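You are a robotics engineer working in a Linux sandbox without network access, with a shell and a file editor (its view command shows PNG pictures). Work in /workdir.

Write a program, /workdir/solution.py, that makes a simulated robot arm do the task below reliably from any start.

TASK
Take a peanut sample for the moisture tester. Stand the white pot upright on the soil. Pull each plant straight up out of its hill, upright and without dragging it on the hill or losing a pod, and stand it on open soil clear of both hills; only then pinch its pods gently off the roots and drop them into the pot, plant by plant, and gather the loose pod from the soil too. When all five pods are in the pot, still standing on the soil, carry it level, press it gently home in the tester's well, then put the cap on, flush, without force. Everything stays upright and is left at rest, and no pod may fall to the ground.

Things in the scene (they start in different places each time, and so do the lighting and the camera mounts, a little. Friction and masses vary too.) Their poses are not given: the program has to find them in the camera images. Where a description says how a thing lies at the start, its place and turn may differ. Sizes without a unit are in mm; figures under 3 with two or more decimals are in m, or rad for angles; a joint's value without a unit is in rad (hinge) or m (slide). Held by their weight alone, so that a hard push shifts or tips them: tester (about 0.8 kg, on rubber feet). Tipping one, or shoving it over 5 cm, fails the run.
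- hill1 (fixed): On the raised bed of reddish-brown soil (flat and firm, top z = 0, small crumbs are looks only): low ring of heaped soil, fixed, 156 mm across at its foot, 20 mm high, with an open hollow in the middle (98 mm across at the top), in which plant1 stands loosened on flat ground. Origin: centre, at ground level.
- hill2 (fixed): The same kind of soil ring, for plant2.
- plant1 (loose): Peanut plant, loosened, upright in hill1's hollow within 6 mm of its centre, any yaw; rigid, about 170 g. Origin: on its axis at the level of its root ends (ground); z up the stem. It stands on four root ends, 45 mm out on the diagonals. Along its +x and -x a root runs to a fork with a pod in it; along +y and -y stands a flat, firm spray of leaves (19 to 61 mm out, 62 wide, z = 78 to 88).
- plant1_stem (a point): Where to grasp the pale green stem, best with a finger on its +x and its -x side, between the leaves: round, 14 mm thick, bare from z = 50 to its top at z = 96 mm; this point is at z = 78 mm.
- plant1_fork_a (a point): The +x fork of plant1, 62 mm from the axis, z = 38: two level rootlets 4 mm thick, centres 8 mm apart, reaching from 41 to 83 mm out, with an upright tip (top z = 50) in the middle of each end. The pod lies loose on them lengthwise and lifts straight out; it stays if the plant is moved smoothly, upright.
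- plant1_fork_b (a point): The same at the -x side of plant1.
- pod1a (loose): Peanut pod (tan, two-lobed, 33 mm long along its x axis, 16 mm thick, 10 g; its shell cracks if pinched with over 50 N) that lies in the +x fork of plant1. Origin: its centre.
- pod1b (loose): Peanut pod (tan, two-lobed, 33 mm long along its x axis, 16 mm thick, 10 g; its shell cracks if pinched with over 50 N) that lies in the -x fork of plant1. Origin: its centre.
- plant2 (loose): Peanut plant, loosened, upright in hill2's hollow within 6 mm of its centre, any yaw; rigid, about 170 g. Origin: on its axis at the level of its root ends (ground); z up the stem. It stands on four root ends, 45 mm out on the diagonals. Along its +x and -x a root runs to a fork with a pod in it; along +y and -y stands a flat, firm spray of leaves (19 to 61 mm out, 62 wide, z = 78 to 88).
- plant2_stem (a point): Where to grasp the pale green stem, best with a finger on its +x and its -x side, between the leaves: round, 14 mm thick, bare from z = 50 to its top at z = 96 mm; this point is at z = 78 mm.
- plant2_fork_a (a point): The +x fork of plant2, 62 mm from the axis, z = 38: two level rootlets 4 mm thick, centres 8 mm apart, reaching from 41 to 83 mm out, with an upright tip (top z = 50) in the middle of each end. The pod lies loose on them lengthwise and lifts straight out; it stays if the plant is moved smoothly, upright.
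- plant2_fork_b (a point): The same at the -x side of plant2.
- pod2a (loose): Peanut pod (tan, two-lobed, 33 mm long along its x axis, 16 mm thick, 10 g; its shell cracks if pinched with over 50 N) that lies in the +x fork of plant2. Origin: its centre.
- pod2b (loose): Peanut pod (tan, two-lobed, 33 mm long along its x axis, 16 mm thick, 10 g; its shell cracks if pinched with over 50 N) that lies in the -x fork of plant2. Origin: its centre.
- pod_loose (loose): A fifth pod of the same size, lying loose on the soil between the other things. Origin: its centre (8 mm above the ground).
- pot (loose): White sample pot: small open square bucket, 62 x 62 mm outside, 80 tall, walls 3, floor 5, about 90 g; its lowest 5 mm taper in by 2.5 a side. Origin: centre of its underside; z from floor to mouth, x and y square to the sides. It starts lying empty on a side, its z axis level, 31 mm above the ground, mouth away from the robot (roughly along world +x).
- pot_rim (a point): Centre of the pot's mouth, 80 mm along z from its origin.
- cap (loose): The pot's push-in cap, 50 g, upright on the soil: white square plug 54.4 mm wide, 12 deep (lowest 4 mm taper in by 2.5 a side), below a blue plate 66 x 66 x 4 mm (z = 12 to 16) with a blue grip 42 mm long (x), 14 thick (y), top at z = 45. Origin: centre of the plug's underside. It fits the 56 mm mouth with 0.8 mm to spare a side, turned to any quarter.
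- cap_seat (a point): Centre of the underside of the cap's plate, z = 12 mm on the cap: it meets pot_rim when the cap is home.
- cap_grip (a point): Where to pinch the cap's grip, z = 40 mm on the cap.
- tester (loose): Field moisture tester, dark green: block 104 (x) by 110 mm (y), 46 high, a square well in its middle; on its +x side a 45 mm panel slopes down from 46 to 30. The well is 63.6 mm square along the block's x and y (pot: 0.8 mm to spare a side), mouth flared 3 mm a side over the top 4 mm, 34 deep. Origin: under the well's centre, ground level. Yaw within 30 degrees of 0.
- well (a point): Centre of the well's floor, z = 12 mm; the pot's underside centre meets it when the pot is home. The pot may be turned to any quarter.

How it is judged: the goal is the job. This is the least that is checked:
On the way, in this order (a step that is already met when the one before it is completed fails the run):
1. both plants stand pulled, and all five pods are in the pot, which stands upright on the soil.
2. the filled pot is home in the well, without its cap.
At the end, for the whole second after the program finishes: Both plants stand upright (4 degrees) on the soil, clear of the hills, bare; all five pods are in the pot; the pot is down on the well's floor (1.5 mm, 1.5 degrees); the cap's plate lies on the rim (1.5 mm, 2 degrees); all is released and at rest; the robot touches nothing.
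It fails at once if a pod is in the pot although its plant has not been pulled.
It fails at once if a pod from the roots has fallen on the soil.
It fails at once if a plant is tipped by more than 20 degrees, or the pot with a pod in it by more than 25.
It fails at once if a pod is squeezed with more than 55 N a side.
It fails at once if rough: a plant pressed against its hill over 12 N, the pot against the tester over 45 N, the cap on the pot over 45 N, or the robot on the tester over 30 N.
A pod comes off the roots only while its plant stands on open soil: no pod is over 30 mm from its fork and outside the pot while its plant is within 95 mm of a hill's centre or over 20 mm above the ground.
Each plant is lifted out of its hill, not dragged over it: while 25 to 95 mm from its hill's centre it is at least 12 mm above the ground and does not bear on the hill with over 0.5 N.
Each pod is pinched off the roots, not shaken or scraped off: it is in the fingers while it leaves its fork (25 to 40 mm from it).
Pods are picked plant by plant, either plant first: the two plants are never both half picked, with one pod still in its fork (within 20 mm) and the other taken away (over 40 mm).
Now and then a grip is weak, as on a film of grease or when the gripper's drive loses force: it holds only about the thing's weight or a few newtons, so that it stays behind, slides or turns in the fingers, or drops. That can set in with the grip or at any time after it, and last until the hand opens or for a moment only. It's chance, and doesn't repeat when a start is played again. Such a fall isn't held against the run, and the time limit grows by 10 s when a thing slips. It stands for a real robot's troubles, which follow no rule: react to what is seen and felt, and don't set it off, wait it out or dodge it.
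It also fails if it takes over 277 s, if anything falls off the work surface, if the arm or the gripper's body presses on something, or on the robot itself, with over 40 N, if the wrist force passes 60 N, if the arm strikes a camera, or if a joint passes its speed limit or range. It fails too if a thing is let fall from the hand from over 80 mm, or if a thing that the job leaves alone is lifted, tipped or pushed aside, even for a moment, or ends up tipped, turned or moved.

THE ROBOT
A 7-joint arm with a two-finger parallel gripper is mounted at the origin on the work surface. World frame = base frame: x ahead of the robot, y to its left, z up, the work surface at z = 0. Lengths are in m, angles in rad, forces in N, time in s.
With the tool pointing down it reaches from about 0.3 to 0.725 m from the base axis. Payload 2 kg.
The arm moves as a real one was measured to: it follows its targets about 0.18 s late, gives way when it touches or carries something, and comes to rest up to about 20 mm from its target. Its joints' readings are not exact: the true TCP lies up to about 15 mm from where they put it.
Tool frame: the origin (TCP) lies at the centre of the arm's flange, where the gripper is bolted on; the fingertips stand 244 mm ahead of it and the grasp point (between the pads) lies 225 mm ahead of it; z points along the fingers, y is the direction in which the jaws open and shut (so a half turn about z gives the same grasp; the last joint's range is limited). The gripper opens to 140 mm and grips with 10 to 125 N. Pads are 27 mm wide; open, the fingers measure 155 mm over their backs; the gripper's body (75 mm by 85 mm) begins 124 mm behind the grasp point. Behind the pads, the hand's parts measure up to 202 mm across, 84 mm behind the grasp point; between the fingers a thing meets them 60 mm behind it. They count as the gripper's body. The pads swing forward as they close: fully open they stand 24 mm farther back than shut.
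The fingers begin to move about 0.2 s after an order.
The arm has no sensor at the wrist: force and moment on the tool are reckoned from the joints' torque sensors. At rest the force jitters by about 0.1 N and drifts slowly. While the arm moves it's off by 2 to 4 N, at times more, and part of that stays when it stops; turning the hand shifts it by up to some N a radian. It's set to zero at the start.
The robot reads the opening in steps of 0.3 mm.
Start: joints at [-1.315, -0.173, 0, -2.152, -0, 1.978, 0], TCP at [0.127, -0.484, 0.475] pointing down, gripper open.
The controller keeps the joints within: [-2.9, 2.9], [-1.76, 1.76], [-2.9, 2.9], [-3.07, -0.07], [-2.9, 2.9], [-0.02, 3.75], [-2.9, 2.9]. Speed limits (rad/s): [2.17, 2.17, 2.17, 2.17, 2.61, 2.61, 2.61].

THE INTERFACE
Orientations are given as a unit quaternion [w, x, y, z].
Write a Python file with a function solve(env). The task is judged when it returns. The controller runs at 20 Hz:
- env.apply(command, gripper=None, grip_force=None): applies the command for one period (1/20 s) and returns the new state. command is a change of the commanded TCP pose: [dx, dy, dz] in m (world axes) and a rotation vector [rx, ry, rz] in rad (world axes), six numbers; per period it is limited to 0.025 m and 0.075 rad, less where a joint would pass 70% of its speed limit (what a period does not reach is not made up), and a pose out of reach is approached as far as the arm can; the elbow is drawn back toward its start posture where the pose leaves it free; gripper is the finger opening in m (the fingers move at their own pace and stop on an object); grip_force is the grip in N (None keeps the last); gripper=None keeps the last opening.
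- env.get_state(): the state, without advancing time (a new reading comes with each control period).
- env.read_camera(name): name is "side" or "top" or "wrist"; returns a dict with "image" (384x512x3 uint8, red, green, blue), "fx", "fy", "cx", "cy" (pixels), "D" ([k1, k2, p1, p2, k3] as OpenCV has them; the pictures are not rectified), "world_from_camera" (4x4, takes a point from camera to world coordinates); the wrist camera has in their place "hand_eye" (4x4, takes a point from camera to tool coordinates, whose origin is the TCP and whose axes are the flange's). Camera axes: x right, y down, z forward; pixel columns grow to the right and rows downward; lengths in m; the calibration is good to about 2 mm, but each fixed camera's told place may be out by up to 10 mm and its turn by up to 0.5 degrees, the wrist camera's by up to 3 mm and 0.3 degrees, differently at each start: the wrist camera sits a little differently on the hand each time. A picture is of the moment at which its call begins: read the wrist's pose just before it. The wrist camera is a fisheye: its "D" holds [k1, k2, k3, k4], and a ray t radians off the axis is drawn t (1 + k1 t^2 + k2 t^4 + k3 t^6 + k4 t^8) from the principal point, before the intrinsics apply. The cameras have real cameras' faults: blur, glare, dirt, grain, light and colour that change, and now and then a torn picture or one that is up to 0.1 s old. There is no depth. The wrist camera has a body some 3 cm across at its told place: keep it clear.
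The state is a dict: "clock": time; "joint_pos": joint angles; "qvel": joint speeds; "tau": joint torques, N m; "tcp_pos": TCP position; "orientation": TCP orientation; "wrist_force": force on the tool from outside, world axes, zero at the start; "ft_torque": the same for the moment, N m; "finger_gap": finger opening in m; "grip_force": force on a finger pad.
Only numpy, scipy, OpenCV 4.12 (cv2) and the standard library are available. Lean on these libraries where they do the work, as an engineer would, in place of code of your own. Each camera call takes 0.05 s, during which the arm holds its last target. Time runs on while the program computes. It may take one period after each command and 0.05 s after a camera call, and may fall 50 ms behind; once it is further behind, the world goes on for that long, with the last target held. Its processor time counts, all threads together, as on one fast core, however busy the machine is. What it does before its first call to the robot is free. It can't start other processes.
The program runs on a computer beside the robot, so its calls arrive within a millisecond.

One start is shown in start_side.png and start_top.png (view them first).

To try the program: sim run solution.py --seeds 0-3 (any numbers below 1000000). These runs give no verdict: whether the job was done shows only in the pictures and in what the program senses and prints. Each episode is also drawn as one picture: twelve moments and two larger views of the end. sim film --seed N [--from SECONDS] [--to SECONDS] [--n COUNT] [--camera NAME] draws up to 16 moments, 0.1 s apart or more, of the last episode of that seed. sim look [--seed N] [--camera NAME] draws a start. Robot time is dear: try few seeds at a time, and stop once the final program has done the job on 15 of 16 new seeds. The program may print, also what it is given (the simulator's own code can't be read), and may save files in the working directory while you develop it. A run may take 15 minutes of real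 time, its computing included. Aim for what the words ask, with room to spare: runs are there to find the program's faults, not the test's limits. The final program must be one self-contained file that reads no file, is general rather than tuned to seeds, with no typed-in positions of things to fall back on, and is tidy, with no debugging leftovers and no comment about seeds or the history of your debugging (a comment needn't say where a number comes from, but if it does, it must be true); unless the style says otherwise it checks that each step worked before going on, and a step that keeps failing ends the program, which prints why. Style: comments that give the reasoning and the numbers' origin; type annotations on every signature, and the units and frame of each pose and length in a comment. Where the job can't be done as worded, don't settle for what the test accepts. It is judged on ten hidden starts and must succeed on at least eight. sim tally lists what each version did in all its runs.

View /workdir/start_side.png

View /workdir/start_top.png

```bash
cd /workdir; ls -la; sim --help; sim run --help; sim film --help; sim look --help; nproc; python3 -c "import cv2, scipy, numpy; print(cv2.__version__, scipy.__version__, numpy.__version__)"; pip list 2>/dev/null
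```

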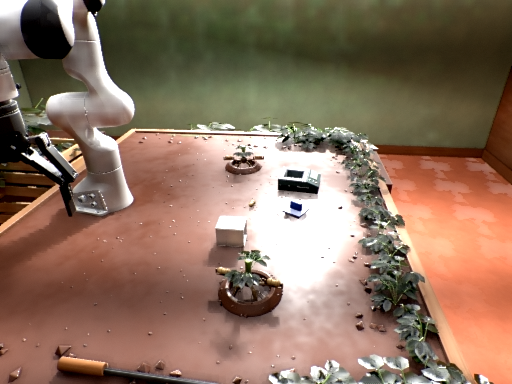

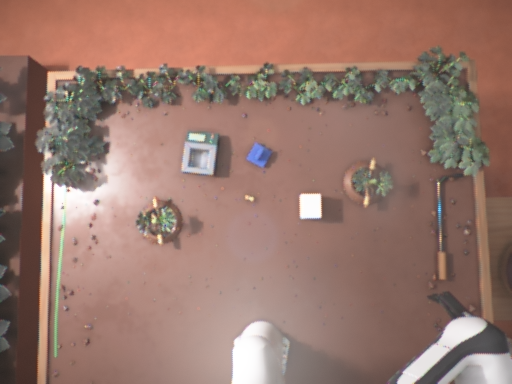

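```text
total 516
drwxr-xr-x  3 agent agent   4096 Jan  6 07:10 .
drwxr-xr-x 23 root  root    4096 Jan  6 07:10 ..
drwxr-xr-x  2 agent agent   4096 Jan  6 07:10 pics
-rw-r--r--  1 agent agent 275186 Jan  1  1970 start_side.png
-rw-r--r--  1 agent agent 234209 Jan  1  1970 start_top.png
usage: sim [-h] {run,look,film,tally} ...

positional arguments:
  {run,look,film,tally}

options:
  -h, --help            show this help message and exit
usage: sim run [-h] [--seeds SEEDS] [--film] program

positional arguments:
  program

options:
  -h, --help     show this help message and exit
  --seeds SEEDS
  --film
usage: sim film [-h] [--seed SEED] [--from START] [--to STOP] [--n N]
                [--camera CAMERA]

options:
  -h, --help       show this help message and exit
  --seed SEED
  --from START
  --to STOP
  --n N
  --camera CAMERA
usage: sim look [-h] [--seed SEED] [--camera CAMERA]

options:
  -h, --help       show this help message and exit
  --seed SEED
  --camera CAMERA
4
4.12.0 1.16.1 2.3.5
```

```bash
cd /workdir; for s in 0 1 2 3 4 5; do sim look --seed $s --camera top; done; sim look --seed 0 --camera wrist; sim look --seed 0; ls pics; sim tally
```

```text
picture: /workdir/pics/look_1.png
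picture: /workdir/pics/look_2.png
picture: /workdir/pics/look_3.png
picture: /workdir/pics/look_4.png
picture: /workdir/pics/look_5.png
picture: /workdir/pics/look_6.png
picture: /workdir/pics/look_7.png
picture: /workdir/pics/look_8.png
look_1.png
look_2.png
look_3.png
look_4.png
look_5.png
look_6.png
look_7.png
look_8.png
no runs yet
```

```bash
cd /workdir; python3 -c "
import cv2,numpy as np
im=[cv2.imread(f'pics/look_{i}.png') for i in range(1,9)]
print([i.shape for i in im])
cv2.imwrite('m.png',np.vstack([np.hstack(im[0:3]),np.hstack(im[3:6])]))"
```

View /workdir/m.png

View /workdir/pics/look_7.png

View /workdir/pics/look_8.png

```text
[(384, 512, 3), (384, 512, 3), (384, 512, 3), (384, 512, 3), (384, 512, 3), (384, 512, 3), (384, 512, 3), (384, 512, 3)]
```

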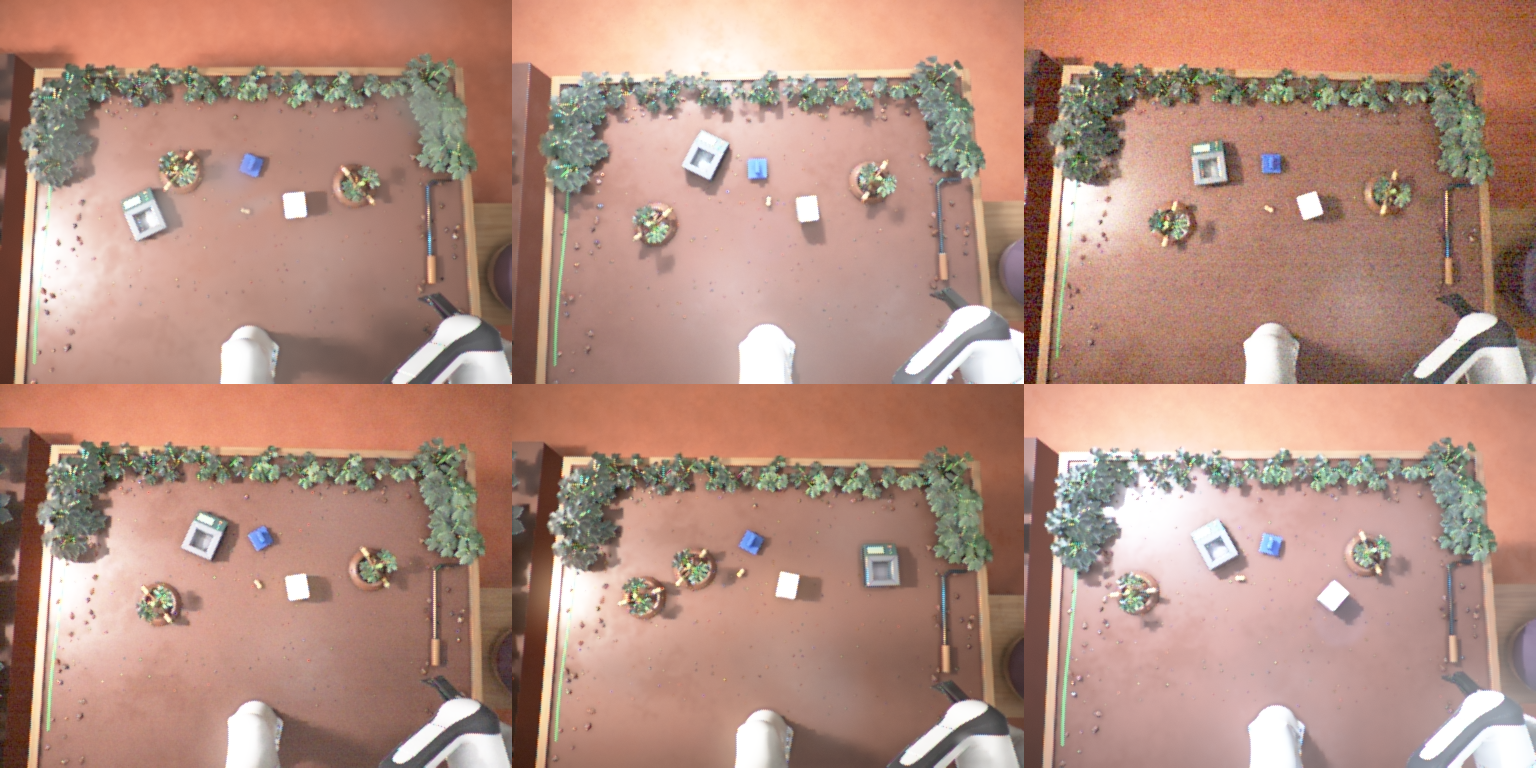

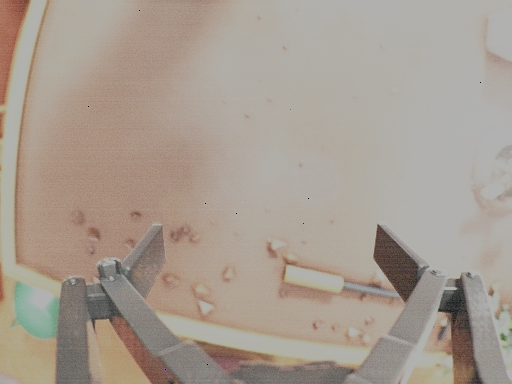

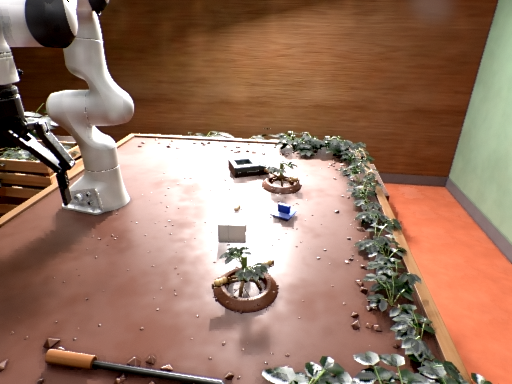

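```bash
cd /workdir; mkdir -p dev data; cat > dev/e0.py <<'E'
import numpy as np, pickle, time
def solve(env):
    np.set_printoptions(precision=4,suppress=True,linewidth=150)
    s=env.get_state(); print(s)
    out={}
    for n in ['top','side','wrist']:
        c=env.read_camera(n); out[n]=c
        print(n,{k:v for k,v in c.items() if k!='image'})
    out['more']=[env.read_camera('top')['image'] for i in range(5)]
    out['s']=s
    pickle.dump(out,open('data/e0_%d.pkl'%(time.time()*1000%1e8),'wb'))
E
sim run dev/e0.py --seeds 0-1; ls data; ls pics
```

```text
seed 0: ran (1.7 s)
  peaks (forces smoothed over 0.04 s; joint_speed as a share of its limit): {'wrist_N': 0.04, 'joint_speed': 0.0}
  printed:
    {'clock': 0.0, 'joint_pos': array([-1.315 , -0.1738,  0.    , -2.1555,  0.    ,  1.9784,  0.    ]), 'qvel': array([-0.003 , -0.001 , -0.003 , -0.0003,  0.0011,  0.004 ,  0.0004]), 'tau': array([ -0.0078, -25.8058,  -0.2065,  24.4097,   0.6562,   2.71  ,   0.018 ]), 'tcp_pos': array([ 0.1263, -0.483 ,  0.4735]), 'orientation': array([-0.001 ,  0.7915, -0.6111, -0.0013]), 'wrist_force': array([0., 0., 0.]), 'ft_torque': array([-0.0016, -0.001 , -0.0024]), 'grip_force': 0.0, 'finger_gap': 0.14005800000000002}
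    top {'fx': 349.00800000000004, 'fy': 348.10400000000004, 'cx': 247.98000000000002, 'cy': 193.44400000000002, 'D': array([-0.0514,  0.0538, -0.0002,  0.0007, -0.0175]), 'world_from_camera': array([[-0.0102, -0.9942,  0.1069,  0.3948],
           [-0.9999,  0.0099, -0.0027,  0.0091],
           [ 0.0017, -0.1069, -0.9943,  1.2106],
           [ 0.    ,  0.    ,  0.    ,  1.    ]])}
    side {'fx': 348.048, 'fy': 347.568, 'cx': 253.94, 'cy': 191.628, 'D': array([-0.0553,  0.0612, -0.0003,  0.0012, -0.0208]), 'world_from_camera': array([[ 0.9918,  0.0613, -0.112 ,  0.6431],
           [ 0.1275, -0.4298,  0.8939, -1.0103],
           [ 0.0067, -0.9008, -0.4341,  0.5698],
           [ 0.    ,  0.    ,  0.    ,  1.    ]])}
    wrist {'fx': 335.44000000000005, 'fy': 335.20000000000005, 'cx': 255.5, 'cy': 191.5, 'D': array([-0.012,  0.   ,  0.   ,  0.   ]), 'hand_eye': array([[ 0.0008,  0.9678,  0.2517, -0.0843],
           [-1.    ,  0.0008,  0.0001,  0.0094],
           [-0.0002, -0.2517,  0.9678,  0.0198],
           [ 0.    ,  0.    ,  0.    ,  1.    ]])}
seed 1: ran (1.7 s)
  peaks (forces smoothed over 0.04 s; joint_speed as a share of its limit): {'wrist_N': 0.04, 'joint_speed': 0.0}
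  printed:
    {'clock': 0.0, 'joint_pos': array([-1.315 , -0.1738,  0.    , -2.1555,  0.    ,  1.9784, -0.    ]), 'qvel': array([-0.0025,  0.0001,  0.0025,  0.0022,  0.0014,  0.0018,  0.0013]), 'tau': array([ -0.0067, -25.7976,  -0.2026,  24.4195,   0.6636,   2.7131,   0.0178]), 'tcp_pos': array([ 0.1263, -0.483 ,  0.4735]), 'orientation': array([-0.001 ,  0.7915, -0.6111, -0.0013]), 'wrist_force': array([0., 0., 0.]), 'ft_torque': array([ 0.0024, -0.0054,  0.0016]), 'grip_force': 0.0, 'finger_gap': 0.14005800000000002}
    top {'fx': 349.00800000000004, 'fy': 348.10400000000004, 'cx': 247.98000000000002, 'cy': 193.44400000000002, 'D': array([-0.0514,  0.0538, -0.0002,  0.0007, -0.0175]), 'world_from_camera': array([[-0.0199, -0.993 ,  0.1166,  0.3723],
           [-0.9998,  0.0205,  0.0034,  0.0212],
           [-0.0057, -0.1165, -0.9932,  1.2285],
           [ 0.    ,  0.    ,  0.    ,  1.    ]])}
    side {'fx': 348.048, 'fy': 347.568, 'cx': 253.94, 'cy': 191.628, 'D': array([-0.0553,  0.0612, -0.0003,  0.0012, -0.0208]), 'world_from_camera': array([[ 0.9935,  0.0261, -0.1106,  0.6428],
           [ 0.1105, -0.4493,  0.8865, -0.9964],
           [-0.0266, -0.893 , -0.4492,  0.5847],
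           [ 0.    ,  0.    ,  0.    ,  1.    ]])}
    wrist {'fx': 335.44000000000005, 'fy': 335.20000000000005, 'cx': 255.5, 'cy': 191.5, 'D': array([-0.012,  0.   ,  0.   ,  0.   ]), 'hand_eye': array([[ 0.0008,  0.9678,  0.2517, -0.0843],
           [-1.    ,  0.0008,  0.0001,  0.0094],
           [-0.0002, -0.2517,  0.9678,  0.0198],
           [ 0.    ,  0.    ,  0.    ,  1.    ]])}
2 run
e0_19554298.pkl
e0_19554545.pkl
look_1.png
look_2.png
look_3.png
look_4.png
look_5.png
look_6.png
look_7.png
look_8.png
```

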